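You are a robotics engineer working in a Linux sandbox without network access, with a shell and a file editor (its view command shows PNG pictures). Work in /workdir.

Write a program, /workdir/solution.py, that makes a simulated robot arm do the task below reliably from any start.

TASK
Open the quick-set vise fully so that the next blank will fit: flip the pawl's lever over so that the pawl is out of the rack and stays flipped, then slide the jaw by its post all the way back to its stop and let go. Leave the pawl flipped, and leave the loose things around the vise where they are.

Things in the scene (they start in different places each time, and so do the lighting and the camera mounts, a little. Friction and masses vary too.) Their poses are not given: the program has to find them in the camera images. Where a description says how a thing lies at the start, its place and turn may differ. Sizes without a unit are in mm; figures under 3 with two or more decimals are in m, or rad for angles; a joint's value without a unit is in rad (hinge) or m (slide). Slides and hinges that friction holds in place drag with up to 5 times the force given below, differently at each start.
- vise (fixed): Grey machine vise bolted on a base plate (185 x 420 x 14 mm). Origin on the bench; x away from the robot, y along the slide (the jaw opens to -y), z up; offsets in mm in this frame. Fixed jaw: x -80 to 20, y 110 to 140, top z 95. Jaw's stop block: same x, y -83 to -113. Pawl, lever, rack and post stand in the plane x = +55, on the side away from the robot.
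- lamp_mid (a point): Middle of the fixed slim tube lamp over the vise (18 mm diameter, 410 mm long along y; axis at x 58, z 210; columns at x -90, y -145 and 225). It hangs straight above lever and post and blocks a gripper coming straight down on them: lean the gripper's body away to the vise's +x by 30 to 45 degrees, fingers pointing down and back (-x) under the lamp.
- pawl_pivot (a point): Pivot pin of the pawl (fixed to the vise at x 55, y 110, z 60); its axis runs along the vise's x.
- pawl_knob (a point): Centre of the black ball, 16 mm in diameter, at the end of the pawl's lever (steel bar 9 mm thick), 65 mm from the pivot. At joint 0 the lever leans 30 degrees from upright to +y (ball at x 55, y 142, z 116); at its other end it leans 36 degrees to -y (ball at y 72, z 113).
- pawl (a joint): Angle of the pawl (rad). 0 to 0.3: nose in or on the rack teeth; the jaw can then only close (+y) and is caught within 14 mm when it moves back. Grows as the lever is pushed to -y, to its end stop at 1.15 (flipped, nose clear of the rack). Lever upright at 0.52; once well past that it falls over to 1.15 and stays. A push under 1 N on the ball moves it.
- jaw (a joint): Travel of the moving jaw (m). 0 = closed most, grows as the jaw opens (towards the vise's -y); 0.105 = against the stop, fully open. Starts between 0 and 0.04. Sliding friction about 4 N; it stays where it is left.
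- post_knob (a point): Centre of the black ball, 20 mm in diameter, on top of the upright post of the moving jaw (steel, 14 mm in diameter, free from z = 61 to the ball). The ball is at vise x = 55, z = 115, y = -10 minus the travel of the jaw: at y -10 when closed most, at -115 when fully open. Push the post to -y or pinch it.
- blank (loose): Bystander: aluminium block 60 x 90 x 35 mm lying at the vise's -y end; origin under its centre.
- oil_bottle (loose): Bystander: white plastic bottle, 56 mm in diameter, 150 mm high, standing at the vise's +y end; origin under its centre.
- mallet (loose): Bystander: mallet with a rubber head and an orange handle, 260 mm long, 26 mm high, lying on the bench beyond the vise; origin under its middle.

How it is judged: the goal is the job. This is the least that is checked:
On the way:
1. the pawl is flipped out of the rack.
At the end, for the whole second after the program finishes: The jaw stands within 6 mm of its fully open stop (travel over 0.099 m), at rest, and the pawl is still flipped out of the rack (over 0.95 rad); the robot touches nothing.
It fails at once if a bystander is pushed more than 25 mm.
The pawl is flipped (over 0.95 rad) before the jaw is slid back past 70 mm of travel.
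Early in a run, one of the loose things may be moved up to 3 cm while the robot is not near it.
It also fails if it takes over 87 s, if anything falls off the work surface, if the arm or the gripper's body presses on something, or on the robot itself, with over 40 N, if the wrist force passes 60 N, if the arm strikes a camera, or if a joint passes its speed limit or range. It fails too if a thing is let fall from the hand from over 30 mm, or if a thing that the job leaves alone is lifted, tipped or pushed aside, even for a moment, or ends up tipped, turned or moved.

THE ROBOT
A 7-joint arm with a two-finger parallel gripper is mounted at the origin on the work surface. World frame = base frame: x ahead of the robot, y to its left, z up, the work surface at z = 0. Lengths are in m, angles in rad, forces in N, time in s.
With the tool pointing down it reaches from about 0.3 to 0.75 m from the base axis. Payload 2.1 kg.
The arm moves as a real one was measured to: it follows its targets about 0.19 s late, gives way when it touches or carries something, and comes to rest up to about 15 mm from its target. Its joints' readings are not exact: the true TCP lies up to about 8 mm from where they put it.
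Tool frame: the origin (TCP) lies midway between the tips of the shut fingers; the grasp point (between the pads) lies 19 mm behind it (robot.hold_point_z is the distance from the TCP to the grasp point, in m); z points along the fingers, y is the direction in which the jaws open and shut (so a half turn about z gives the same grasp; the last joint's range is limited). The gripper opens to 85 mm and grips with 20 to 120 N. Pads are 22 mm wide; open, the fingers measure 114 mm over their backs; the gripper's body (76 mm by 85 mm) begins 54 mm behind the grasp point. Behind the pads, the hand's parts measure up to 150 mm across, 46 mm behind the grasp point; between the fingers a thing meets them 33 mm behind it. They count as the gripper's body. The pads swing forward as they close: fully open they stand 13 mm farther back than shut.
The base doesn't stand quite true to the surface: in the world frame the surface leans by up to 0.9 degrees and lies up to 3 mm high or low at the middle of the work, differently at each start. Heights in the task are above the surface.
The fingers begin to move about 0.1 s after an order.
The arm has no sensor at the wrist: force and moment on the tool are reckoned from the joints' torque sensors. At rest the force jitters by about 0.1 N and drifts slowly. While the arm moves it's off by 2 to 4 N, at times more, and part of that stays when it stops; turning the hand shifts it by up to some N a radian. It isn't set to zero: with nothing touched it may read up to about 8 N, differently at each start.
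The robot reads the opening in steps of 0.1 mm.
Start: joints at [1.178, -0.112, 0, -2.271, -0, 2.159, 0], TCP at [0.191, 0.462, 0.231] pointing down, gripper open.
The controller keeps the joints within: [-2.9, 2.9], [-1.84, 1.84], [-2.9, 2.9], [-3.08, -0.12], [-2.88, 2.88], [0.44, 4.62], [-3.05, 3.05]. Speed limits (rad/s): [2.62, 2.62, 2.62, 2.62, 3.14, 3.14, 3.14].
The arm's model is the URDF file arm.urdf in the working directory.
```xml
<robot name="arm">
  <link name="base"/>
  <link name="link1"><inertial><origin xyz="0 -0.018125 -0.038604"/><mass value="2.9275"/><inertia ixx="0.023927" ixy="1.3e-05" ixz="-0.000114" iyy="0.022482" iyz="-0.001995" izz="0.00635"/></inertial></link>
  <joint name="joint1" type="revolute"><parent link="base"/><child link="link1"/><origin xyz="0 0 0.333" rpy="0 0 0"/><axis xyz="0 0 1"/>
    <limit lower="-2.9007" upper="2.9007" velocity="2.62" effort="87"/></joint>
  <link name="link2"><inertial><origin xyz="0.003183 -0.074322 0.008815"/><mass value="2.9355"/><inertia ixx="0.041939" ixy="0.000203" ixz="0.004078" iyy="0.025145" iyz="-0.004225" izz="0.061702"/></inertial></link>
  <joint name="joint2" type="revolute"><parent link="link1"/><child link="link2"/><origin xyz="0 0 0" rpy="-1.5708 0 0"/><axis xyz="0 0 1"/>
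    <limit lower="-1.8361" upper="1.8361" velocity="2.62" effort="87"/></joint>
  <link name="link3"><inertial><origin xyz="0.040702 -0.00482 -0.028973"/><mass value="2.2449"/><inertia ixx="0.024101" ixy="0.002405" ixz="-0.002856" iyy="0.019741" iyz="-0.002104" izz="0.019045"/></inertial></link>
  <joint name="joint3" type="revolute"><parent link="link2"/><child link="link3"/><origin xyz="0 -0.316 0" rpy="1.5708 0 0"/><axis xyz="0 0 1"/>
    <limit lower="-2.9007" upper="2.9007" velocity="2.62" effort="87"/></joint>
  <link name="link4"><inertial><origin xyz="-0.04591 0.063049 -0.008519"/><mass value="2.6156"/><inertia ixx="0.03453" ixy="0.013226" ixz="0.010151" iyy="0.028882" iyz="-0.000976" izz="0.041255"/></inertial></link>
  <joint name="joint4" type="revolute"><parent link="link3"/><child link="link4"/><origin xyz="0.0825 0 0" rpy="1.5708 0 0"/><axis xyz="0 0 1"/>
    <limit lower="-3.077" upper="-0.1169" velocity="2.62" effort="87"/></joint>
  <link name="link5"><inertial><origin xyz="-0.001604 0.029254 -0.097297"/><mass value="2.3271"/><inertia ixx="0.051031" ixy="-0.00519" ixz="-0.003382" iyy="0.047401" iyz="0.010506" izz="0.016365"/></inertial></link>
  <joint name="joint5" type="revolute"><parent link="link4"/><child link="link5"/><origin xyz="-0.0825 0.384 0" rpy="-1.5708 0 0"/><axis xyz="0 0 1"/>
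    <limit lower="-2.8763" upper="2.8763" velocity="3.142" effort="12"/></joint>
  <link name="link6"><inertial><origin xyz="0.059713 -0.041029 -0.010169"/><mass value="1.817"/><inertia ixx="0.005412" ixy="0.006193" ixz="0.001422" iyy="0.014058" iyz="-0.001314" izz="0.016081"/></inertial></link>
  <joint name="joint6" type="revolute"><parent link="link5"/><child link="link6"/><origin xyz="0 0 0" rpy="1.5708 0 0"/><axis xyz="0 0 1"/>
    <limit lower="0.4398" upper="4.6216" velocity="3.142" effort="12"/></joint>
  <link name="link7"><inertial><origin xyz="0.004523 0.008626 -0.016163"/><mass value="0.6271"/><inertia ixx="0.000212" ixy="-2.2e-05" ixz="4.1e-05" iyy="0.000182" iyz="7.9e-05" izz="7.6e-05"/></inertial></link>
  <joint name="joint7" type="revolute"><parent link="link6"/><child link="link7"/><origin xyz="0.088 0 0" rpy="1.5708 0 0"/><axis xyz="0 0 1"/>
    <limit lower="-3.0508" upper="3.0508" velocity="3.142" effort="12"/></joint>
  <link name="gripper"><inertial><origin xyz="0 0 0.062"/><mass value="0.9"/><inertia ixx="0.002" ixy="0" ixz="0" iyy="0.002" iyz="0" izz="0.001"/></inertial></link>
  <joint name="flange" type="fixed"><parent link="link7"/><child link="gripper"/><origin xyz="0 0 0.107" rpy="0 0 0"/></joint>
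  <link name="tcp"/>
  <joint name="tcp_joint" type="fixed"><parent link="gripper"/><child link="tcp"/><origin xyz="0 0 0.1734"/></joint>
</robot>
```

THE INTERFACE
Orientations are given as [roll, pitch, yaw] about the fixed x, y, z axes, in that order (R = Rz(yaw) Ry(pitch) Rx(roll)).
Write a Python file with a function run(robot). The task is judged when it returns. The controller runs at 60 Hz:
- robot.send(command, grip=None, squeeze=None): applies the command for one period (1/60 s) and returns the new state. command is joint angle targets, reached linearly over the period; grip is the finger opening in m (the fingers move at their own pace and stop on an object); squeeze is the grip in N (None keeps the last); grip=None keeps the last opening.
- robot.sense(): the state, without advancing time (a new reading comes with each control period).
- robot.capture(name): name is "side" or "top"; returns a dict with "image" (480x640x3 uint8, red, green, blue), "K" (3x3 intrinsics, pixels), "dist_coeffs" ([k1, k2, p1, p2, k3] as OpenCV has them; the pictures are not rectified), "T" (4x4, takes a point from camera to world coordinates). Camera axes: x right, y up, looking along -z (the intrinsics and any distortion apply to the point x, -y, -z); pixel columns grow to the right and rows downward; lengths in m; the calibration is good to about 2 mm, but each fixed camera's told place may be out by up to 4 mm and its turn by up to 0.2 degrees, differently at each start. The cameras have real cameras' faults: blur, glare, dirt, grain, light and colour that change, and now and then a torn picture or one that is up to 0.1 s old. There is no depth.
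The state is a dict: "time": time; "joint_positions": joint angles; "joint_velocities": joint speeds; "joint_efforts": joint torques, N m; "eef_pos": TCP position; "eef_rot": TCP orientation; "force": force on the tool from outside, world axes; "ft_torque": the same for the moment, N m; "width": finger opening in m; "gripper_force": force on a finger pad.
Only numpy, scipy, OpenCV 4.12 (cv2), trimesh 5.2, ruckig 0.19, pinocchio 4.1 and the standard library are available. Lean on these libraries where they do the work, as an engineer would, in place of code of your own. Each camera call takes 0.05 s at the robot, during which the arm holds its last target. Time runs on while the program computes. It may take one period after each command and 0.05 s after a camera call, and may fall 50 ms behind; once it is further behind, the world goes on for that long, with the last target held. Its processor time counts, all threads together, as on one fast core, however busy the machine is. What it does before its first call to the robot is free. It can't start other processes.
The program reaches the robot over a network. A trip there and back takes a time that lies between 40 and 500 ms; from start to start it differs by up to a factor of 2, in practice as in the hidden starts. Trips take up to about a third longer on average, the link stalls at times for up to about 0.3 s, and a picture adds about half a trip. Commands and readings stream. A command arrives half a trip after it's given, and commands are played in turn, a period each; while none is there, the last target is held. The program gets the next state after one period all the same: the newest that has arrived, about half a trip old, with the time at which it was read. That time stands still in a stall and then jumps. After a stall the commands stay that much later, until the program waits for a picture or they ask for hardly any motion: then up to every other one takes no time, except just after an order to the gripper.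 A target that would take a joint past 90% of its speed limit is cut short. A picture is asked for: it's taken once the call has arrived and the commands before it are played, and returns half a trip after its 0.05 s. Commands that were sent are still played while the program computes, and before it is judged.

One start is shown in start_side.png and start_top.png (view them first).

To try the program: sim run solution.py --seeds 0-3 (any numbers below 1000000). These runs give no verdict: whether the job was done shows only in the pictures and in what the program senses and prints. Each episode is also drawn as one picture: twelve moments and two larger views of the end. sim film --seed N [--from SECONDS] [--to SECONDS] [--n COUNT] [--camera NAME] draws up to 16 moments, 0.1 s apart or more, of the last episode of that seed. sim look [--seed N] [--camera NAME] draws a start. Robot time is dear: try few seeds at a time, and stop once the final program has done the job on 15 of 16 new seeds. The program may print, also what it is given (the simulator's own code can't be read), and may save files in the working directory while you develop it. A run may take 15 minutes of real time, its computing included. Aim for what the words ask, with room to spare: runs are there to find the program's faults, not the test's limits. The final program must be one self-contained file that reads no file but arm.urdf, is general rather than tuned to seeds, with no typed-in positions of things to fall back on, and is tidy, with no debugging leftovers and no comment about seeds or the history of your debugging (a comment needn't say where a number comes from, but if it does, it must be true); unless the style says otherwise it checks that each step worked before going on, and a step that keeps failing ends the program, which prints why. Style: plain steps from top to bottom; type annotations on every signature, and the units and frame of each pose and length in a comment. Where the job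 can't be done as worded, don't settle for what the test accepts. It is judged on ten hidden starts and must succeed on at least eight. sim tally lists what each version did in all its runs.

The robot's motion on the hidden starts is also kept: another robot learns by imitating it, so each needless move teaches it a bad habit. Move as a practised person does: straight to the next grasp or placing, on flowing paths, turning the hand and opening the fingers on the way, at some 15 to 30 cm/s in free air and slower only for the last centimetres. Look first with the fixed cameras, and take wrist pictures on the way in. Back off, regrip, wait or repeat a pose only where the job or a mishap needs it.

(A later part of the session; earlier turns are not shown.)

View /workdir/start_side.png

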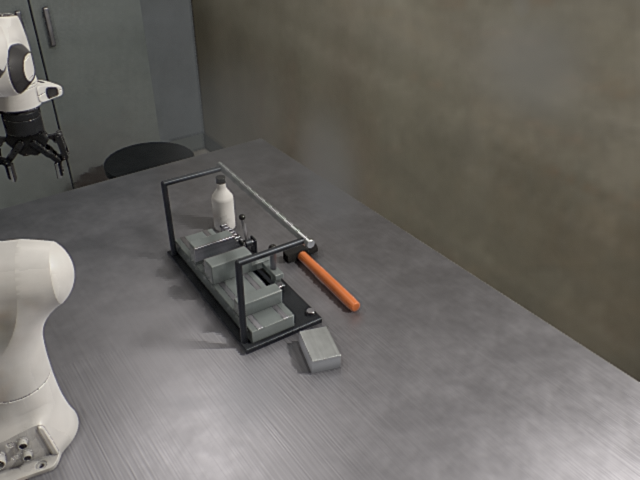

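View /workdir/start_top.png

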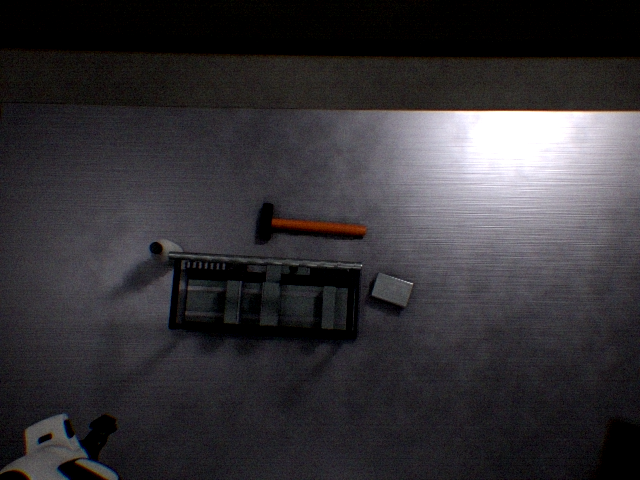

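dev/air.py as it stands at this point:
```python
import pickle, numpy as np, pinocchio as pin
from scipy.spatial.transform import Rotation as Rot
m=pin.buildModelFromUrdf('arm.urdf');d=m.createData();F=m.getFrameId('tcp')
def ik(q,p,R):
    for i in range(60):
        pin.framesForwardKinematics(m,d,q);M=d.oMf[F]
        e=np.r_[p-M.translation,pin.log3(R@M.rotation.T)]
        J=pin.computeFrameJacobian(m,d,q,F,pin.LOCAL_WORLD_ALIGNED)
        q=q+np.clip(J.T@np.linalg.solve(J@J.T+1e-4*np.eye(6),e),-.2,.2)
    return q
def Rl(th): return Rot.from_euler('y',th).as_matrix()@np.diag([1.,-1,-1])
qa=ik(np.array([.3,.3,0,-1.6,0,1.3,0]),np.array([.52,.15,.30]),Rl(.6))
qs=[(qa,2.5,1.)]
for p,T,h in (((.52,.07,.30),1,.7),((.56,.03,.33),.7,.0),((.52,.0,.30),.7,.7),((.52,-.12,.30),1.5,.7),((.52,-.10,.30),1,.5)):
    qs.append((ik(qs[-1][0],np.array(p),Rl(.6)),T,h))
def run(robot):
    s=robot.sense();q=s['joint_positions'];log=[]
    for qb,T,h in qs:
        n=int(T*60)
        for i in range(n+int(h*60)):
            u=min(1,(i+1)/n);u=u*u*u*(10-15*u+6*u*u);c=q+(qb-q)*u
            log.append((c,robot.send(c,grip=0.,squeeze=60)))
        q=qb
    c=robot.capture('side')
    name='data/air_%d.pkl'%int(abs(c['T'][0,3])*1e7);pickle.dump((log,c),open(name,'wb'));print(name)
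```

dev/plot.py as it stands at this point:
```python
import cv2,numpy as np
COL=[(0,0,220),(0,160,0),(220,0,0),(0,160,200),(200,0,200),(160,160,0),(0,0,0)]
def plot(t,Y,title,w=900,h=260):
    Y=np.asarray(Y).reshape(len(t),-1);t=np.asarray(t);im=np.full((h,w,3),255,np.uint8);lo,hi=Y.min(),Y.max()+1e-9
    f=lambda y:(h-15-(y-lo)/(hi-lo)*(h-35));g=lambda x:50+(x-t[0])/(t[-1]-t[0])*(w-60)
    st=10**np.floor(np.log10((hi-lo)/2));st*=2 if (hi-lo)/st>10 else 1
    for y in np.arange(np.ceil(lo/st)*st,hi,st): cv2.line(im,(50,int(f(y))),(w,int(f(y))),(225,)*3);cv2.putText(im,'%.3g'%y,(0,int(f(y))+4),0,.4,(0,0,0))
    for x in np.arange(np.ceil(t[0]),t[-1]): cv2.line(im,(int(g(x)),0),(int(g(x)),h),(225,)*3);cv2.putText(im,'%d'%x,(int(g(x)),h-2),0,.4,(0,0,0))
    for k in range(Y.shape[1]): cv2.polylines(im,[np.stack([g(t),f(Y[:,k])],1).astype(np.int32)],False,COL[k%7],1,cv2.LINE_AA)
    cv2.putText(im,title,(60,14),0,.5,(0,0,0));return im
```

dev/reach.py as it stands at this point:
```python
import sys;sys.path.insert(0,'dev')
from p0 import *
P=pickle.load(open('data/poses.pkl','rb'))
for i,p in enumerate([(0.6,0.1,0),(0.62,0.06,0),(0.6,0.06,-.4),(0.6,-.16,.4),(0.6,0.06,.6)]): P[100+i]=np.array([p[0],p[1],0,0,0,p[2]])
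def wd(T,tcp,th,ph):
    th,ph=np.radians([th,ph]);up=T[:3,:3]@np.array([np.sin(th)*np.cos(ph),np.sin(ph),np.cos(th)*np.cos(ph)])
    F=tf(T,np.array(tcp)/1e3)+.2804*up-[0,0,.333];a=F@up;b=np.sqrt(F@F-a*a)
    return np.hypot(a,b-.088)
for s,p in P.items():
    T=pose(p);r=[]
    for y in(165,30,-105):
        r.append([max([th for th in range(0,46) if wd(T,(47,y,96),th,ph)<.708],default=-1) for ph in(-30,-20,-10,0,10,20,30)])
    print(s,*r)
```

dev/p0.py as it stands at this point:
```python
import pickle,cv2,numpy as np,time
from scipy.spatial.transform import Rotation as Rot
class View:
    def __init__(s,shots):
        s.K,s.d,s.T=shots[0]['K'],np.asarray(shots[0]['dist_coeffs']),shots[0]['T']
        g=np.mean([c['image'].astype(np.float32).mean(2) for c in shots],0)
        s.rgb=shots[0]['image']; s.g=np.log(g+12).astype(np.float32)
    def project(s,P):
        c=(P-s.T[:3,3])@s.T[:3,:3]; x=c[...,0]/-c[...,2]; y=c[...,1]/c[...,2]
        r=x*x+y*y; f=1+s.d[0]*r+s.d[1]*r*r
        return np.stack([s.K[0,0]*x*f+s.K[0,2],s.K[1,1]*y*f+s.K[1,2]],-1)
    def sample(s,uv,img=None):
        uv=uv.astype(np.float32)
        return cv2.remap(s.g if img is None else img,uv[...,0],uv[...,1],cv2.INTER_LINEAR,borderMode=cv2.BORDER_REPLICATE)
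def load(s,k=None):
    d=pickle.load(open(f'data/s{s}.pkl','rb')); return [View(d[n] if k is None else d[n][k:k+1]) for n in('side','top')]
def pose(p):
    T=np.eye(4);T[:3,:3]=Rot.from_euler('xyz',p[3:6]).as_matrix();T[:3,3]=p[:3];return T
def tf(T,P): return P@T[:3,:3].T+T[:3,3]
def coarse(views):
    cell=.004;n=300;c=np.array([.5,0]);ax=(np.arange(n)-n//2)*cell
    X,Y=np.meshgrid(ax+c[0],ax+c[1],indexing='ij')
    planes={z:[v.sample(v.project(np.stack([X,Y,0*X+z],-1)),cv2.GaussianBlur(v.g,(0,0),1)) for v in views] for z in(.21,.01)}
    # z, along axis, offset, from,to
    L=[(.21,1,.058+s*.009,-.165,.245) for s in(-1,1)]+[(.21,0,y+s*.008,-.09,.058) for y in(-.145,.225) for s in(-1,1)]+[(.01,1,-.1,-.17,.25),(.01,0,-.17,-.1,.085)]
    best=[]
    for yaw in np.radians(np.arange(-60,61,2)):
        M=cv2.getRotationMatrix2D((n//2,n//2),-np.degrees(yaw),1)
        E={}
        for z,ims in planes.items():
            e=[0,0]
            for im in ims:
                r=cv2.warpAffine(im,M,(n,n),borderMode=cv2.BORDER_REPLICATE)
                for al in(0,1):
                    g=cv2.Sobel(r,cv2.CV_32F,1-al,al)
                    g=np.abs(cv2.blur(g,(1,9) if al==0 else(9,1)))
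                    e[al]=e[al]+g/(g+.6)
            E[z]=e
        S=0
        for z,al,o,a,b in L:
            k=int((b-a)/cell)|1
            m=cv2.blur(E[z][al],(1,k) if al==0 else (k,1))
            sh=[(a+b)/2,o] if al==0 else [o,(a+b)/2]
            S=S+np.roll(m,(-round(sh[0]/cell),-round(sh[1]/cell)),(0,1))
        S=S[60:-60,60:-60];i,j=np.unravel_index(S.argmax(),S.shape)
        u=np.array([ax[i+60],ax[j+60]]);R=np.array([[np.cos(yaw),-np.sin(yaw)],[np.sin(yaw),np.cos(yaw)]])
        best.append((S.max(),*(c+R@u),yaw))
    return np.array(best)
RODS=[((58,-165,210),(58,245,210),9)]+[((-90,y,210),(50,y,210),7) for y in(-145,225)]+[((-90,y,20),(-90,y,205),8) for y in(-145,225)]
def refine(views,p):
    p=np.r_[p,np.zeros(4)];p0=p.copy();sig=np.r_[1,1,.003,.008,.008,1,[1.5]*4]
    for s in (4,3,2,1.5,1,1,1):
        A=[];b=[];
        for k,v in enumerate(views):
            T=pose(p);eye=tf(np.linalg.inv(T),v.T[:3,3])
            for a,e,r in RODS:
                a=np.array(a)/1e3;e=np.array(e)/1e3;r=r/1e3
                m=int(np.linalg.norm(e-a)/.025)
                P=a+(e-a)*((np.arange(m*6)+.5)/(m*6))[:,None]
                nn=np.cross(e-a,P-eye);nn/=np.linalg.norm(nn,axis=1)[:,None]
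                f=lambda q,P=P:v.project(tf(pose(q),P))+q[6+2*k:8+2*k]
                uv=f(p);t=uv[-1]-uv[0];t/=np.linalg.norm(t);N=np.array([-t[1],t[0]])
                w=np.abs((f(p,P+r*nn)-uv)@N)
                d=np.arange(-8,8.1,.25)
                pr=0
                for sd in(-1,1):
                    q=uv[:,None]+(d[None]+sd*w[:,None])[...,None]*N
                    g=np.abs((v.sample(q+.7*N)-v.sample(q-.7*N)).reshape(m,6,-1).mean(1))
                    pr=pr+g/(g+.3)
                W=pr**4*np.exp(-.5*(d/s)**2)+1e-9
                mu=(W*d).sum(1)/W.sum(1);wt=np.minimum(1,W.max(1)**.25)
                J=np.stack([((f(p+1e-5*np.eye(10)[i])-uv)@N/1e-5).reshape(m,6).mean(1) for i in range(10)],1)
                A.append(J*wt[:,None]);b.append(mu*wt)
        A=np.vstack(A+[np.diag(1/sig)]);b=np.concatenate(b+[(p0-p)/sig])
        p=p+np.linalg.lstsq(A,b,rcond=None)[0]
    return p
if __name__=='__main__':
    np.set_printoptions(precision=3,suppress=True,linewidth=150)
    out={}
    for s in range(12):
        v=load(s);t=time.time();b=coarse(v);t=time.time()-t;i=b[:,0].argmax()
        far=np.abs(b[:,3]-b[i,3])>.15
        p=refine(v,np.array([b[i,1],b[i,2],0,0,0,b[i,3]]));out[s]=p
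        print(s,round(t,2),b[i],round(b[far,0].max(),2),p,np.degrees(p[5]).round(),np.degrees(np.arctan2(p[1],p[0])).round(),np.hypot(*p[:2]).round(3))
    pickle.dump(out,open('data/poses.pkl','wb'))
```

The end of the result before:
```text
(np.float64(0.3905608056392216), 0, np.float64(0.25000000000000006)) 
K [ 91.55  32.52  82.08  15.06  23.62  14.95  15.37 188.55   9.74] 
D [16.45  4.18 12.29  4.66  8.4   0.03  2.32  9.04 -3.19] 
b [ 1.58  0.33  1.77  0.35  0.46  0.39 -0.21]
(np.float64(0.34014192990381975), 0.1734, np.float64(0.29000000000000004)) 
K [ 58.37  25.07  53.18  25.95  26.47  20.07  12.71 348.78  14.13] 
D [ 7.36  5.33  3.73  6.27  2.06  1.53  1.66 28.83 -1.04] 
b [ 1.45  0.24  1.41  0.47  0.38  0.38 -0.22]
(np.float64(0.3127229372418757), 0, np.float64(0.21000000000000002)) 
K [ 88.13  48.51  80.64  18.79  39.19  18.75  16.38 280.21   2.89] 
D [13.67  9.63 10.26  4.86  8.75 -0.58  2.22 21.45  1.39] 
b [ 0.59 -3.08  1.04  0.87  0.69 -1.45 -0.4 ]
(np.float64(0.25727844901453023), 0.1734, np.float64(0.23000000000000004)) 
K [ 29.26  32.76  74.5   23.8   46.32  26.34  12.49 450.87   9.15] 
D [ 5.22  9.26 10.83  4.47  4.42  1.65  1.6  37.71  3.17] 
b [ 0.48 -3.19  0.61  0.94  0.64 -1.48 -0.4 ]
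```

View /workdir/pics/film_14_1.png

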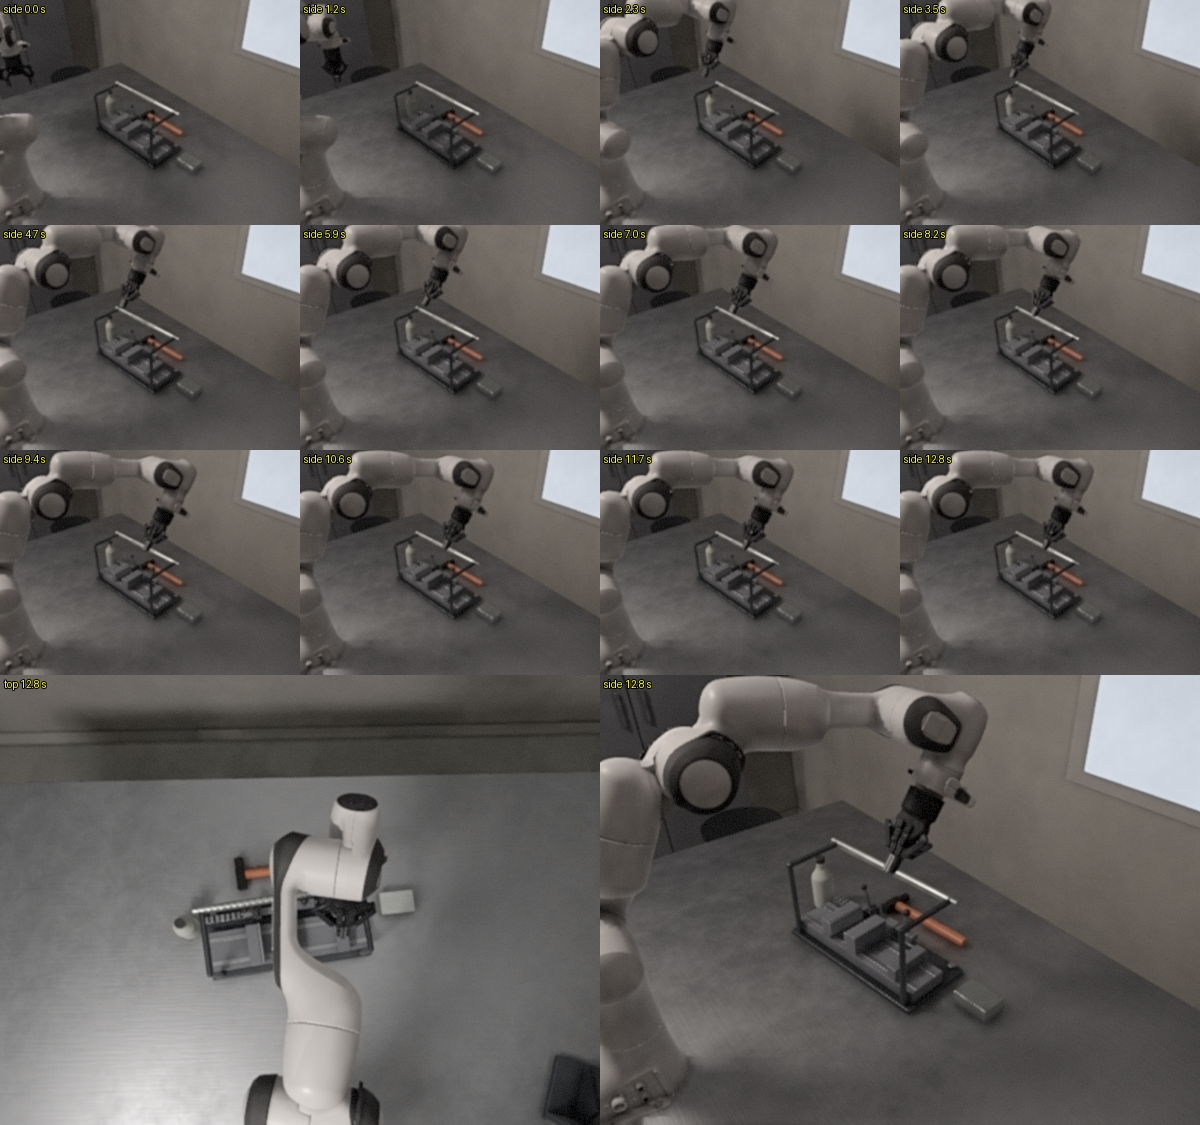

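```bash
cd /workdir; cat > dev/ident2.py <<'E'
import sys,glob;sys.path.insert(0,'dev')
from air import *;from plot import *
from scipy.optimize import least_squares
np.set_printoptions(precision=2,suppress=True,linewidth=160)
G=m.getFrameId('gripper')
Kq=np.array([40,30,50,25,35,25,10.]);Dq=np.array([4,6,5,5,3,2,1.])
def sim(C,q0,fc,fv,kx,kr):
    q=q0.copy();v=np.zeros(7);out=[];dt=1/240;cp=q0
    for c in C:
        J=pin.computeFrameJacobian(m,d,q,G,pin.LOCAL_WORLD_ALIGNED);M=pin.crba(m,d,q)+.1*np.eye(7)
        K=np.diag(Kq)+J.T@np.diag([kx]*3+[kr]*3)@J;D=np.diag(Dq+fv)+J.T@np.diag([37]*3+[2]*3)@J
        for i in range(4):
            cc=cp+(c-cp)*(i+1)/4
            v=np.linalg.solve(M+dt*(D+np.diag(fc/(np.abs(v)+.002))),M@v+dt*K@(cc-q));q=q+dt*v
        cp=c;out.append(q)
    return np.array(out)
if __name__=='__main__':
  cols=[]
  for f in sorted(glob.glob('data/air_*')):
    log,c=pickle.load(open(f,'rb'));C=np.array([l[0] for l in log]);S={k:np.array([l[1][k] for l in log]) for k in log[0][1]}
    t=np.arange(1,len(C)+1)/60;ts,i=np.unique(S['time'],return_index=True);Q=S['joint_positions'][i]
    def r(x):
        o=sim(C,Q[0],x[:7],x[7:14],x[14]*400,x[15]*15);return (np.stack([np.interp(ts-x[16],t,o[:,j]) for j in range(7)],1)-Q)
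    s=least_squares(lambda x:np.r_[r(x)[ts>2.5].ravel(),x[7:14]*.003],np.r_[[.6]*7,[.1]*7,1,1,.2],bounds=(0,10),diff_step=1e-3,max_nfev=15,loss='soft_l1',f_scale=.003)
    print(s.x,np.std(s.fun));cols.append(plot(ts,r(s.x)*1e3,'res'))
  cv2.imwrite('pics/p.png',np.vstack(cols))
E
time python dev/ident2.py
```

```text
[0.81 1.22 0.91 1.27 0.92 0.82 0.3  1.34 0.   0.   0.8  0.   0.   0.   0.97 0.51 0.29] 0.0033664210098062193
[0.72 1.2  0.84 1.27 0.9  0.83 0.3  1.53 0.08 0.03 0.22 0.03 0.15 0.02 0.83 0.45 0.2 ] 0.0029389883433043615

real	0m24.314s
user	0m31.577s
sys	0m0.163s
```

```bash
cd /workdir; cat > solution.py <<'E'
"""Open the quick-set vise: flip the pawl's lever, then push the jaw's post back to the stop.

Both strokes are made with the shut fingers, the hand leaning in under the lamp.
Lengths are in m, angles in rad, forces in N and times in s unless a comment says otherwise.
World frame: the robot's base. Vise frame: origin on the bench, x away from the robot,
y along the slide (the jaw opens to -y), z up.
"""
from collections import deque
from itertools import product
from typing import Any, NamedTuple

import cv2
import numpy as np
import pinocchio as pin
from scipy.spatial.transform import Rotation

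Array = np.ndarray
MM = 1e-3


class StepFailed(Exception):
    """A step did not work; the message says why."""


# ---------------------------------------------------------------- the vise's shape

class Box(NamedTuple):
    low: Array  # corners, m, vise frame
    high: Array


class Rod(NamedTuple):
    start: Array  # ends of the axis, m, vise frame
    end: Array
    radius: float  # m


def box(x: tuple[float, float], y: tuple[float, float], z: tuple[float, float]) -> Box:
    """A box from its extents (mm, vise frame)."""
    return Box(*np.array([x, y, z]).T * MM)


def rod(start: tuple[float, ...], end: tuple[float, ...], radius: float) -> Rod:
    """A rod from its ends and radius (mm, vise frame)."""
    return Rod(np.array(start) * MM, np.array(end) * MM, radius * MM)


LAMP_FRAME = [rod((58, -165, 210), (58, 245, 210), 9),
              *(rod((-90, y, 210), (50, y, 210), 7) for y in (-145, 225)),
              *(rod((-90, y, 14), (-90, y, 210), 8) for y in (-145, 225))]
FIXED_PARTS = [*LAMP_FRAME,
               box((-100, 85), (-170, 250), (0, 14)),  # base plate
               box((-80, 20), (-160, 240), (14, 45)),  # bed
               box((-80, 20), (107, 140), (45, 95)),  # fixed jaw
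               box((-80, 20), (-113, -83), (45, 80))]  # stop block
JAW_PARTS = [box((-80, 20), (22, 58), (45, 95)),  # moving jaw; all at travel 0
             box((20, 66), (22, 57), (45, 65)),  # bridge to the rack
             box((45, 65), (-40, 22), (45, 61)),  # foot of the post
             rod((55, -10, 61), (55, -10, 105), 7)]  # post

# Points and lengths: m, vise frame.
LAMP_AXIS = np.array([0.058, 0.0, 0.210])
PIVOT = np.array([0.055, 0.110, 0.060])
POST_BALL = np.array([0.055, -0.010, 0.115])  # at travel 0
POST_BALL_RADIUS = 0.010
LEVER_LENGTH = 0.065
LEVER_RADIUS = 0.0045
LEVER_BALL_RADIUS = 0.008
FULL_TRAVEL = 0.105
PAWL_UPRIGHT = 0.524  # rad
PAWL_FLIPPED = 1.15  # rad


def transform(pose: Array, points: Array) -> Array:
    """Apply a 4x4 pose to points (..., 3; m)."""
    return points @ pose[:3, :3].T + pose[:3, 3]


def unit(vectors: Array) -> Array:
    return vectors / np.linalg.norm(vectors, axis=-1, keepdims=True)


def cut(start: Array, end: Array) -> Array:
    """Cut a line into edge pieces about 20 mm long: (n, 2 ends, 3; m)."""
    knots = np.linspace(start, end, max(1, round(np.linalg.norm(end - start) / 0.02)) + 1)
    return np.stack([knots[:-1], knots[1:]], axis=1)


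def outline(parts: list[Box | Rod], eye: Array) -> Array:
    """Edge pieces of the parts that face an eye and that none of them hides (m, vise frame)."""
    pieces = []
    for part in parts:
        if isinstance(part, Rod):
            aside = part.radius * unit(np.cross(part.end - part.start, eye - part.start))
            pieces += [cut(part.start + s * aside, part.end + s * aside) for s in (-1, 1)]
        else:
            corners = np.array(list(product(*zip(part.low, part.high))))
            pieces += [cut(corners[i], corners[i + bit])
                       for bit in (1, 2, 4) for i in range(8) if not i & bit]
    edges = np.concatenate(pieces)
    return edges[~hidden(edges.mean(axis=1), eye, parts)]


def ball_outline(centre: Array, radius: float, eye: Array) -> Array:
    """Edge pieces round a ball as an eye sees it (m, vise frame)."""
    right = unit(np.cross(centre - eye, [1.0, 0.0, 0.0]))
    up = unit(np.cross(right, centre - eye))
    turn = np.linspace(0, 2 * np.pi, 11)[:, None]
    knots = centre + radius * (np.cos(turn) * right + np.sin(turn) * up)
    return np.stack([knots[:-1], knots[1:]], axis=1)


def hidden(points: Array, eye: Array, parts: list[Box | Rod]) -> Array:
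    """Which points (..., 3) lie behind one of the parts for an eye (m, vise frame)."""
    ray = unit(eye - points)
    covered = np.zeros(points.shape[:-1], bool)
    for part in parts:
        if isinstance(part, Rod):
            axis, offset = part.end - part.start, points - part.start
            across = axis - (ray @ axis)[..., None] * ray
            share = np.clip((offset * across).sum(-1) / (across * across).sum(-1), 0, 1)
            gap = share[..., None] * axis - offset
            ahead = (gap * ray).sum(-1)
            miss = np.linalg.norm(gap - ahead[..., None] * ray, axis=-1)
            covered |= (miss < part.radius + MM) & (ahead > 2.5 * part.radius)
        else:
            low, high = (part.low + MM - points) / ray, (part.high - MM - points) / ray
            enter, leave = np.minimum(low, high).max(-1), np.maximum(low, high).min(-1)
            covered |= leave > np.maximum(enter, 0)
    return covered


# ---------------------------------------------------------------- seeing

class Picture:
    """One camera picture as log brightness, in which an edge's contrast outlasts shade."""

    def __init__(self, shot: dict[str, Any]) -> None:
        self.shade = np.log(shot["image"].astype(np.float32).mean(axis=2) + 12)
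        self.intrinsics = shot["K"]
        self.radial = np.asarray(shot["dist_coeffs"])[[4, 1, 0]]
        self.camera = shot["T"]  # camera to world, m

    def eye(self, vise: Array) -> Array:
        """The camera's place (m, vise frame) for a vise pose (vise to world)."""
        return transform(np.linalg.inv(vise), self.camera[:3, 3])

    def project(self, points: Array) -> Array:
        """Pixels (..., 2) of points (..., 3; m, world frame)."""
        local = transform(np.linalg.inv(self.camera), points)
        flat = local[..., :2] / local[..., 2:] * [-1, 1]
        flat *= np.polyval([*self.radial, 1], (flat * flat).sum(-1, keepdims=True))
        return flat * np.diag(self.intrinsics)[:2] + self.intrinsics[:2, 2]

    def sample(self, pixels: Array) -> Array:
        """Log brightness at pixels (n, ..., 2)."""
        grid = pixels.astype(np.float32).reshape(len(pixels), -1, 2)
        values = cv2.remap(self.shade, grid, None, cv2.INTER_LINEAR,
                           borderMode=cv2.BORDER_REPLICATE)
        return values.reshape(pixels.shape[:-1])

    def contrast(self, edges: Array, offsets: Array) -> Array:
        """Signed contrast (-1 to 1) across edge pieces (n, 2, 2; px) moved aside by offsets (px)."""
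        along = np.linspace(edges[:, 0], edges[:, 1], 5, axis=1)[:, None]
        normal = normals(edges)[:, None, None]
        middle = along + offsets[:, None, None] * normal
        step = (self.sample(middle + 0.8 * normal) - self.sample(middle - 0.8 * normal)).mean(-1)
        return step / (np.abs(step) + 0.25)


def normals(edges: Array) -> Array:
    """Unit normals (n, 2) of edge pieces (n, 2 ends, 2; px)."""
    return unit(edges[:, 1] - edges[:, 0])[:, ::-1] * [1, -1]


def pose_matrix(values: Array) -> Array:
    """4x4 pose from x, y, z (m), roll, pitch, yaw (rad)."""
    return pin.SE3(pin.rpy.rpyToMatrix(*values[3:6]), values[:3].copy()).homogeneous


def guess_vise(pictures: list[Picture]) -> list[Array]:
    """Search the bench for the lamp frame and base plate: the likeliest x, y, z, roll, pitch, yaw."""
    cell, size, border = 0.004, 300, 60  # m; cells; cells
    middle = np.array([0.5, 0.0])  # of the arm's reach; m, world frame
    ticks = (np.arange(size) - size // 2) * cell
    grid = np.stack(np.meshgrid(ticks + middle[0], ticks + middle[1], indexing="ij"), axis=-1)
    lines = {  # by height: the axis an edge runs along, its middle x and y, its length; m, vise frame
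        0.21: [*((1, 0.058 + r, 0.04, 0.41) for r in (-0.009, 0.009)),
               *((0, -0.016, y + r, 0.148) for y in (-0.145, 0.225) for r in (-0.008, 0.008))],
        0.01: [(1, -0.1, 0.04, 0.42), (0, -0.0075, -0.17, 0.185)]}
    plans = {z: [cv2.GaussianBlur(p.sample(p.project(np.dstack([grid, np.full((size, size), z)]))),
                                  (0, 0), 0.7) for p in pictures] for z in lines}
    found = []
    for degrees in range(-70, 71, 2):
        turn = cv2.getRotationMatrix2D((size // 2, size // 2), -degrees, 1)
        score = np.zeros((size, size), np.float32)
        for z, edges in lines.items():
            strength = np.zeros((2, size, size), np.float32)
            for plan in plans[z]:
                turned = cv2.warpAffine(plan, turn, (size, size), borderMode=cv2.BORDER_REPLICATE)
                for axis, window in enumerate([(1, 9), (9, 1)]):
                    slope = np.abs(cv2.blur(cv2.Sobel(turned, cv2.CV_32F, 1 - axis, axis), window))
                    strength[axis] += slope / (slope + 0.6)
            for axis, x, y, length in edges:
                cells = int(length / cell) | 1
                mean = cv2.blur(strength[axis], (cells, 1) if axis else (1, cells))
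                score += np.roll(mean, (-round(x / cell), -round(y / cell)), (0, 1))
        inner = score[border:-border, border:-border]
        place = ticks[np.array(np.unravel_index(inner.argmax(), inner.shape)) + border]
        yaw = np.radians(degrees)
        place = middle + pin.rpy.rpyToMatrix(0.0, 0.0, yaw)[:2, :2] @ place
        found.append((inner.max(), np.array([*place, 0, 0, 0, yaw])))
    return [guess for _, guess in sorted(found, key=lambda entry: -entry[0])[:3]]


class Vise(NamedTuple):
    pose: Array  # vise to world, m
    shifts: Array  # px, for each camera: takes up the error of its told pose
    match: float  # share of the model's edges that the pictures show


def fit_vise(pictures: list[Picture], guess: Array) -> Vise:
    """Pull the model's edges onto those in the side and top pictures."""
    start = np.concatenate([guess, np.zeros(4)])  # pose (m, rad; world frame), two shifts (px)
    spread = np.array([1, 1, 0.0015, 0.004, 0.004, 1, 0.7, 0.7, 0.7, 0.7])
    offsets = np.arange(-8, 8.1, 0.5)  # px
    outlines = [outline(FIXED_PARTS, p.eye(pose_matrix(guess))) for p in pictures]

    def draw(values: Array, k: int) -> Array:
        points = transform(pose_matrix(values), outlines[k])
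        return pictures[k].project(points) + values[6 + 2 * k:8 + 2 * k]

    values, match = start, 0.0
    for reach in (3.0, 3.0, 2.0, 2.0, 1.5, 1.5, 1.0, 1.0, 1.0, 1.0):  # px
        rows, misses, seen = [np.diag(1 / spread)], [(start - values) / spread], []
        for k, picture in enumerate(pictures):
            edges = draw(values, k)
            strength = np.abs(picture.contrast(edges, offsets))
            pull = strength ** 4 * np.exp(-0.5 * (offsets / reach) ** 2) + 1e-9
            trust = pull.max(axis=1) ** 0.25
            slopes = [((draw(values + nudge, k) - edges).mean(axis=1) * normals(edges)).sum(1) / 1e-5
                      for nudge in 1e-5 * np.eye(len(values))]
            rows.append(np.transpose(slopes) * trust[:, None])
            misses.append(pull @ offsets / pull.sum(axis=1) * trust)
            seen.append(np.mean(np.abs(offsets[strength.argmax(axis=1)]) <= 1))
        values = values + np.linalg.lstsq(np.vstack(rows), np.concatenate(misses), rcond=None)[0]
        match = float(min(seen))
    return Vise(pose_matrix(values), values[6:].reshape(2, 2), match)


def edge_evidence(picture: Picture, vise: Vise, camera: int, edges: Array,
                  cover: list[Box | Rod], dark: bool = False) -> Array:
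    """How well each set of edge pieces (..., n, 2, 3; m, vise frame) shows, where not covered.

    dark: the pieces go round a black ball, so only a step from dark to light counts.
    """
    pixels = picture.project(transform(vise.pose, edges.reshape(-1, 2, 3))) + vise.shifts[camera]
    contrast = picture.contrast(pixels, np.zeros(1)).reshape(edges.shape[:-2])
    strength = contrast if dark else np.abs(contrast) - 0.2
    return (strength * ~hidden(edges.mean(axis=-2), picture.eye(vise.pose), cover)).sum(axis=-1)


def jaw_evidence(picture: Picture, vise: Vise, camera: int, travels: Array,
                 hand: list[Rod]) -> Array:
    """How well the picture shows the jaw at each travel (m)."""
    eye, cover = picture.eye(vise.pose), [*FIXED_PARTS, *hand]
    slide = travels[:, None, None, None] * np.array([0, -1, 0])
    middle = eye - slide.mean(axis=0).ravel()
    parts = outline(JAW_PARTS, middle) + slide
    ball = ball_outline(POST_BALL, POST_BALL_RADIUS, middle) + slide
    return (edge_evidence(picture, vise, camera, parts, cover)
            + edge_evidence(picture, vise, camera, ball, cover, dark=True))


def lever_evidence(picture: Picture, vise: Vise, camera: int, angle: float,
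                   hand: list[Rod]) -> float:
    """How well the picture shows the pawl's lever at a pawl angle (rad)."""
    eye, cover = picture.eye(vise.pose), [*FIXED_PARTS, *hand]
    along = np.array([0, np.sin(PAWL_UPRIGHT - angle), np.cos(PAWL_UPRIGHT - angle)])
    bar = outline([Rod(PIVOT + 0.015 * along, PIVOT + 0.055 * along, LEVER_RADIUS)], eye)
    ball = ball_outline(PIVOT + LEVER_LENGTH * along, LEVER_BALL_RADIUS, eye)
    return float(edge_evidence(picture, vise, camera, bar, cover)
                 + edge_evidence(picture, vise, camera, ball, cover, dark=True))
E
cat > dev/tp.py <<'E'
import sys,pickle,time;sys.path.insert(0,'.');sys.path.insert(0,'dev')
from solution import *
from plot import plot
np.set_printoptions(precision=3,suppress=True,linewidth=170)
P=pickle.load(open('data/poses.pkl','rb'));ims=[]
for s in range(12):
    d=pickle.load(open(f'data/s{s}.pkl','rb'))
    for k in (0,1):
        pics=[Picture(d[n][k]) for n in('side','top')];t=time.process_time();g=guess_vise(pics);t1=time.process_time()-t
        fs=[fit_vise(pics,x) for x in g];v=max(fs,key=lambda f:f.match);t2=time.process_time()-t
        tr=np.arange(-5,111)*MM;E=np.array([jaw_evidence(p,v,c,tr,[]) for c,p in enumerate(pics)]);t3=time.process_time()-t
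        an=np.arange(0,1.16,.05);L=np.array([[lever_evidence(p,v,c,a,[]) for a in an] for c,p in enumerate(pics)])
        bad=fit_vise(pics,g[0]+[.03,.04,0,0,0,.1]).match
        print(s,np.round([t1,t2,t3],2),np.array([f.match for f in fs]),'bad %.2f'%bad,(v.pose[:3,3]-P[s][:3])*1e3,pin.rpy.matrixToRpy(v.pose[:3,:3])-[0,0,P[s][5]],v.shifts.ravel().round(1),tr[E.argmax(1)],an[L.argmax(1)])
    ims.append(np.hstack([plot(tr*100,E.T,f'{s} jaw',500,200),plot(an*10,L.T,'lever',300,200)]))
cv2.imwrite('pics/p.png',np.hstack([np.vstack(ims[:6]),np.vstack(ims[6:])]))
E
OMP_NUM_THREADS=1 python dev/tp.py
```

View /workdir/pics/p.png

```text
0 [0.44 0.68 0.7 ] [0.517 0.53  0.52 ] bad 0.18 [-0.854  0.612 -1.419] [0.004 0.008 0.002] [-0.8  0.5 -0.5 -1.1] [0.032 0.033] [0.8 0. ]
0 [0.4  0.63 0.65] [0.514 0.524 0.513] bad 0.17 [-0.859  0.606 -1.409] [0.004 0.008 0.002] [-0.8  0.5 -0.5 -1.1] [0.032 0.033] [0.8 0. ]
1 [0.4  0.63 0.66] [0.351 0.351 0.354] bad 0.09 [-0.146 -0.231  0.608] [ 0.002  0.004 -0.004] [ 1.8  0.7 -1.   1.8] [0.001 0.003] [0.5 0.4]
1 [0.37 0.59 0.61] [0.347 0.338 0.347] bad 0.09 [-0.178 -0.335  0.629] [ 0.002  0.004 -0.004] [ 1.8  0.7 -1.   1.8] [0.001 0.003] [0.5 0.4]
2 [0.37 0.6  0.63] [0.338 0.34  0.334] bad 0.11 [ 0.745  2.794 -1.134] [0.006 0.    0.005] [ 0.  -0.2  0.9  0.9] [0.035 0.037] [0.5  0.05]
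2 [0.42 0.66 0.69] [0.338 0.33  0.334] bad 0.14 [ 0.96   2.895 -1.531] [0.005 0.001 0.005] [-0.1 -0.2  1.   0.9] [0.035 0.037] [0.5  0.05]
3 [0.42 0.67 0.69] [0.362 0.373 0.37 ] bad 0.16 [ 1.653  2.468 -0.333] [ 0.002 -0.005  0.004] [-0.2  1.2  0.4 -0.1] [0.009 0.009] [0.65 0.  ]
3 [0.41 0.64 0.67] [0.355 0.367 0.366] bad 0.16 [ 1.616  2.397 -0.336] [ 0.001 -0.005  0.004] [-0.2  1.2  0.4 -0.1] [0.009 0.009] [0.65 0.  ]
4 [0.41 0.64 0.67] [0.468 0.462 0.464] bad 0.08 [-0.678 -0.532 -0.154] [ 0.     0.002 -0.002] [-0.   0.4 -0.2  0.1] [0.038 0.036] [0.55 0.3 ]
4 [0.42 0.65 0.68] [0.464 0.462 0.464] bad 0.09 [-0.593 -0.453 -0.225] [ 0.     0.002 -0.003] [-0.   0.4 -0.2  0.1] [0.038 0.036] [0.55 0.3 ]
5 [0.4  0.61 0.64] [0.398 0.394 0.392] bad 0.11 [0.486 0.269 0.527] [ 0.008 -0.002 -0.006] [-0.3 -0.5  0.4  0. ] [0.012 0.013] [0.9  0.05]
5 [0.34 0.55 0.58] [0.392 0.394 0.382] bad 0.11 [0.478 0.232 0.542] [ 0.008 -0.002 -0.006] [-0.3 -0.5  0.4  0. ] [0.012 0.013] [0.9  0.05]
6 [0.36 0.56 0.58] [0.539 0.536 0.534] bad 0.22 [1.63  1.349 0.297] [-0.002  0.    -0.002] [ 0.4 -1.3  1.1  1.1] [0.003 0.   ] [0.65 0.4 ]
6 [0.33 0.54 0.56] [0.517 0.509 0.5  ] bad 0.23 [1.632 1.406 0.281] [-0.002  0.    -0.002] [ 0.4 -1.3  1.1  1.2] [0.003 0.   ] [0.65 0.4 ]
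7 [0.36 0.57 0.6 ] [0.475 0.482 0.477] bad 0.14 [0.267 0.607 0.207] [ 0.007 -0.001  0.001] [-0.9 -0.3  0.8 -0.6] [-0.001  0.038] [0.95 0.55]
7 [0.36 0.57 0.59] [0.482 0.485 0.475] bad 0.14 [0.268 0.601 0.176] [ 0.007 -0.001  0.001] [-0.9 -0.3  0.8 -0.6] [-0.001  0.038] [0.95 0.55]
8 [0.38 0.59 0.61] [0.41  0.418 0.409] bad 0.14 [-0.979 -0.405  0.411] [-0.003  0.003 -0.   ] [-0.1  0.5  0.4  0.2] [0.01  0.007] [1.15 0.5 ]
8 [0.38 0.58 0.6 ] [0.417 0.428 0.416] bad 0.13 [-0.954 -0.323  0.369] [-0.003  0.003 -0.   ] [-0.1  0.5  0.4  0.2] [0.01  0.008] [1.15 0.5 ]
9 [0.4  0.63 0.65] [0.459 0.448 0.46 ] bad 0.18 [1.316 0.031 0.599] [ 0.002  0.005 -0.002] [-1.8  0.9  1.  -1.7] [0.01  0.011] [0.4 0. ]
9 [0.37 0.58 0.6 ] [0.452 0.426 0.463] bad 0.18 [1.304 0.056 0.58 ] [ 0.002  0.005 -0.002] [-1.8  0.9  1.  -1.7] [0.01  0.011] [0.4 0. ]
10 [0.38 0.6  0.62] [0.381 0.38  0.378] bad 0.14 [-1.877 -0.371 -0.986] [ 0.003  0.009 -0.001] [-1.4 -0.4  0.8 -0.9] [0.003 0.002] [0.8  0.65]
10 [0.38 0.61 0.64] [0.377 0.373 0.378] bad 0.14 [-1.859 -0.352 -1.007] [ 0.003  0.009 -0.001] [-1.4 -0.4  0.8 -0.9] [0.003 0.003] [0.8  0.65]
11 [0.39 0.61 0.63] [0.407 0.415 0.407] bad 0.10 [-0.186 -0.598  1.013] [-0.003 -0.003 -0.002] [ 0.8 -0.7  0.3  1.3] [0.028 0.025] [1.05 0.3 ]
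11 [0.39 0.61 0.63] [0.414 0.412 0.414] bad 0.11 [-0.131 -0.548  1.146] [-0.002 -0.003 -0.002] [ 0.8 -0.6  0.3  1.2] [0.028 0.024] [1.05 0.3 ]
```

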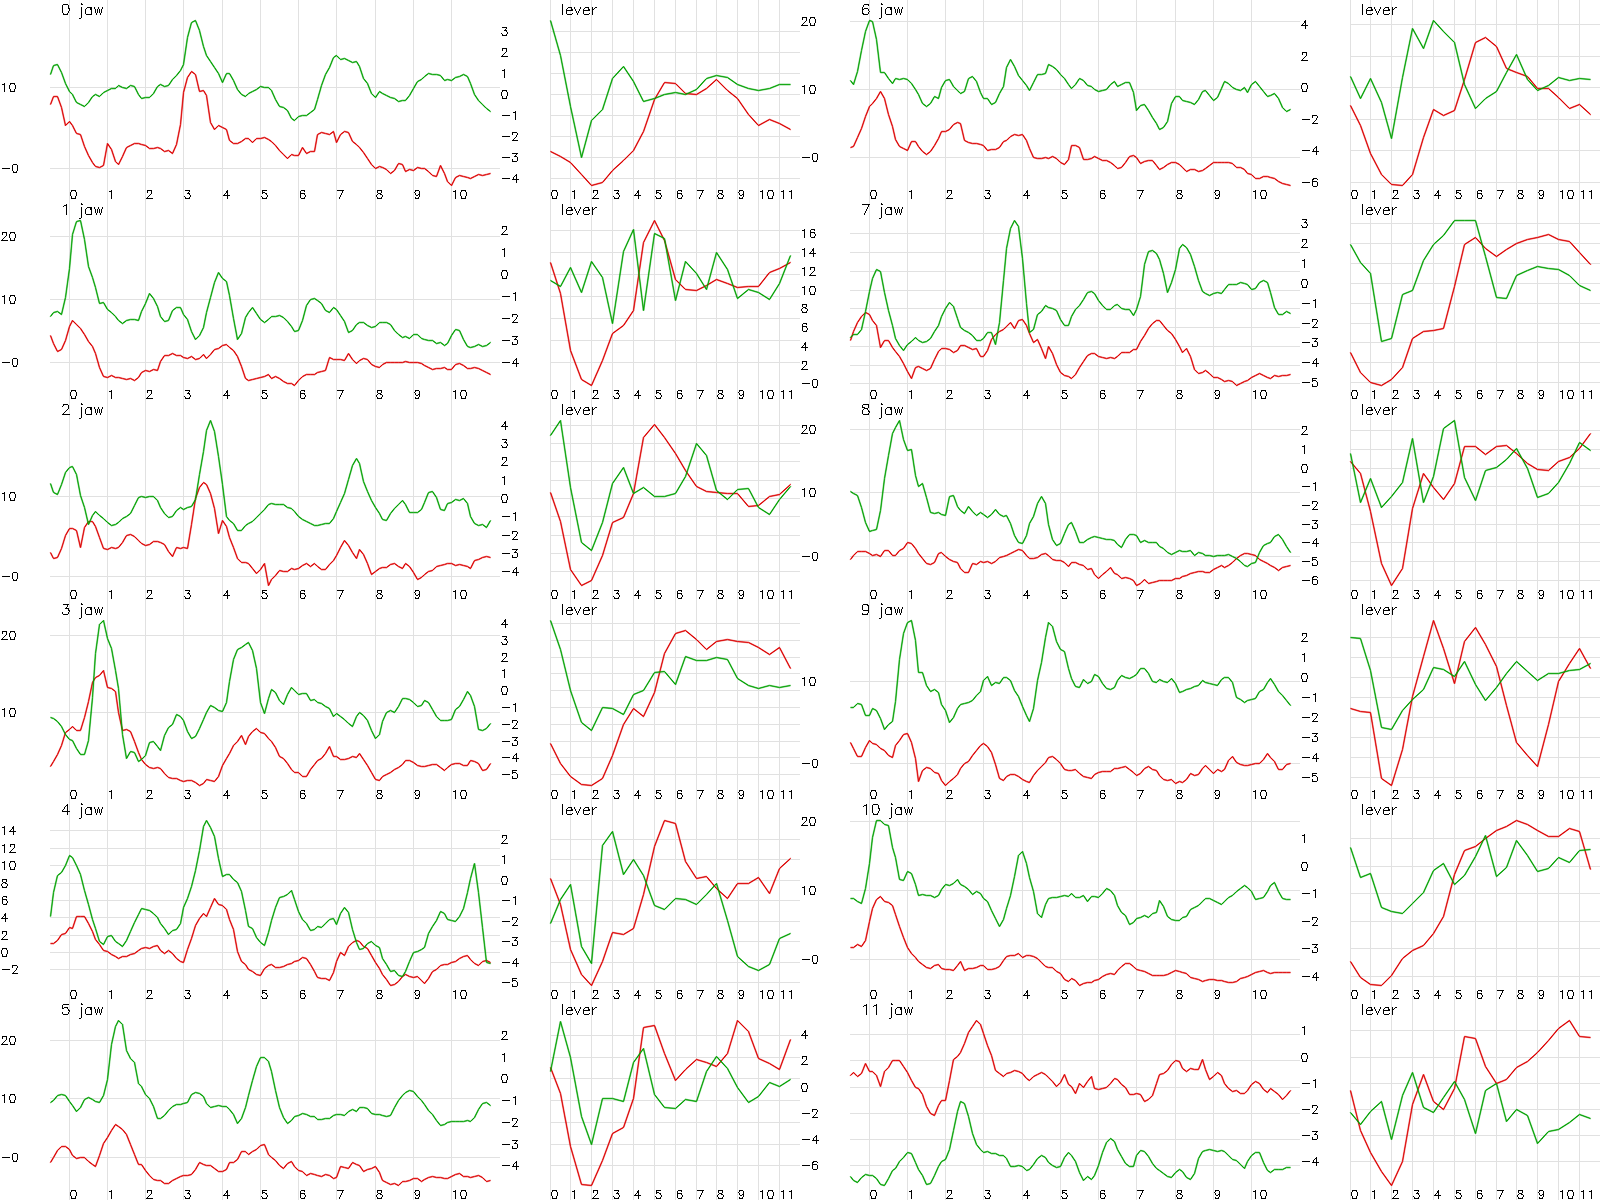

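```bash
cd /workdir; python - <<'E'
s=open('solution.py').read()
s=s.replace("up = unit(np.cross(right, centre - eye))","up = unit(np.cross(centre - eye, right))")
s=s.replace('''def guess_vise(pictures: list[Picture]) -> list[Array]:
    """Search the bench for the lamp frame and base plate: the likeliest x, y, z, roll, pitch, yaw."""''','''def guess_vise(pictures: list[Picture]) -> Array:
    """Search the bench for the lamp frame and plate: x, y, z (m), roll, pitch, yaw; world frame."""''')
s=s.replace("return [guess for _, guess in sorted(found, key=lambda entry: -entry[0])[:3]]","return max(found, key=lambda entry: entry[0])[1]")
open('solution.py','w').write(s)
t=open('dev/tp.py').read().replace("g=guess_vise(pics)","g=[guess_vise(pics)]").replace("for k in (0,1)","for k in (0,)")
open('dev/tp.py','w').write(t)
E
OMP_NUM_THREADS=1 python dev/tp.py; wc -l solution.py
```

View /workdir/pics/p.png

```text
0 [0.34 0.41 0.43] [0.517] bad 0.18 [-0.794  0.601 -1.435] [0.004 0.008 0.002] [-0.8  0.5 -0.5 -1.1] [0.032 0.033] [0.2  0.15]
1 [0.34 0.41 0.43] [0.351] bad 0.09 [-0.158 -0.353  0.632] [ 0.002  0.004 -0.004] [ 1.8  0.7 -1.   1.8] [0.005 0.003] [0.2 0.6]
2 [0.36 0.43 0.45] [0.338] bad 0.11 [ 0.722  2.768 -1.126] [0.007 0.    0.005] [ 0.  -0.2  0.9  0.9] [0.036 0.037] [0.15 0.15]
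3 [0.32 0.39 0.41] [0.362] bad 0.16 [ 1.635  2.436 -0.292] [ 0.002 -0.005  0.003] [-0.2  1.2  0.3 -0.1] [0.009 0.009] [0.2 0.2]
4 [0.3  0.37 0.39] [0.468] bad 0.08 [-0.678 -0.532 -0.154] [ 0.     0.002 -0.002] [-0.   0.4 -0.2  0.1] [0.038 0.037] [0.2 0.2]
5 [0.31 0.37 0.4 ] [0.398] bad 0.11 [0.486 0.269 0.527] [ 0.008 -0.002 -0.006] [-0.3 -0.5  0.4  0. ] [0.014 0.014] [0.2 0.2]
6 [0.33 0.4  0.42] [0.539] bad 0.22 [1.63  1.349 0.297] [-0.002  0.    -0.002] [ 0.4 -1.3  1.1  1.1] [0.002 0.001] [0.25 0.2 ]
7 [0.34 0.41 0.43] [0.475] bad 0.14 [0.284 0.594 0.211] [ 0.007 -0.001  0.001] [-0.9 -0.3  0.8 -0.6] [0.039 0.038] [0.15 0.2 ]
8 [0.31 0.38 0.4 ] [0.41] bad 0.14 [-0.941 -0.38   0.404] [-0.003  0.004 -0.   ] [-0.2  0.5  0.5  0.2] [0.009 0.008] [0.2  0.15]
9 [0.29 0.36 0.38] [0.459] bad 0.18 [ 1.211 -0.024  0.623] [ 0.002  0.003 -0.002] [-1.8  0.8  1.  -1.7] [0.011 0.011] [0.2 0.2]
10 [0.34 0.41 0.43] [0.381] bad 0.14 [-1.877 -0.371 -0.986] [ 0.003  0.009 -0.001] [-1.4 -0.4  0.8 -0.9] [0.005 0.004] [0.1  0.15]
11 [0.29 0.36 0.38] [0.407] bad 0.10 [-0.174 -0.597  1.011] [-0.003 -0.003 -0.002] [ 0.8 -0.7  0.3  1.3] [0.028 0.025] [0.2 0.2]
283 solution.py
```

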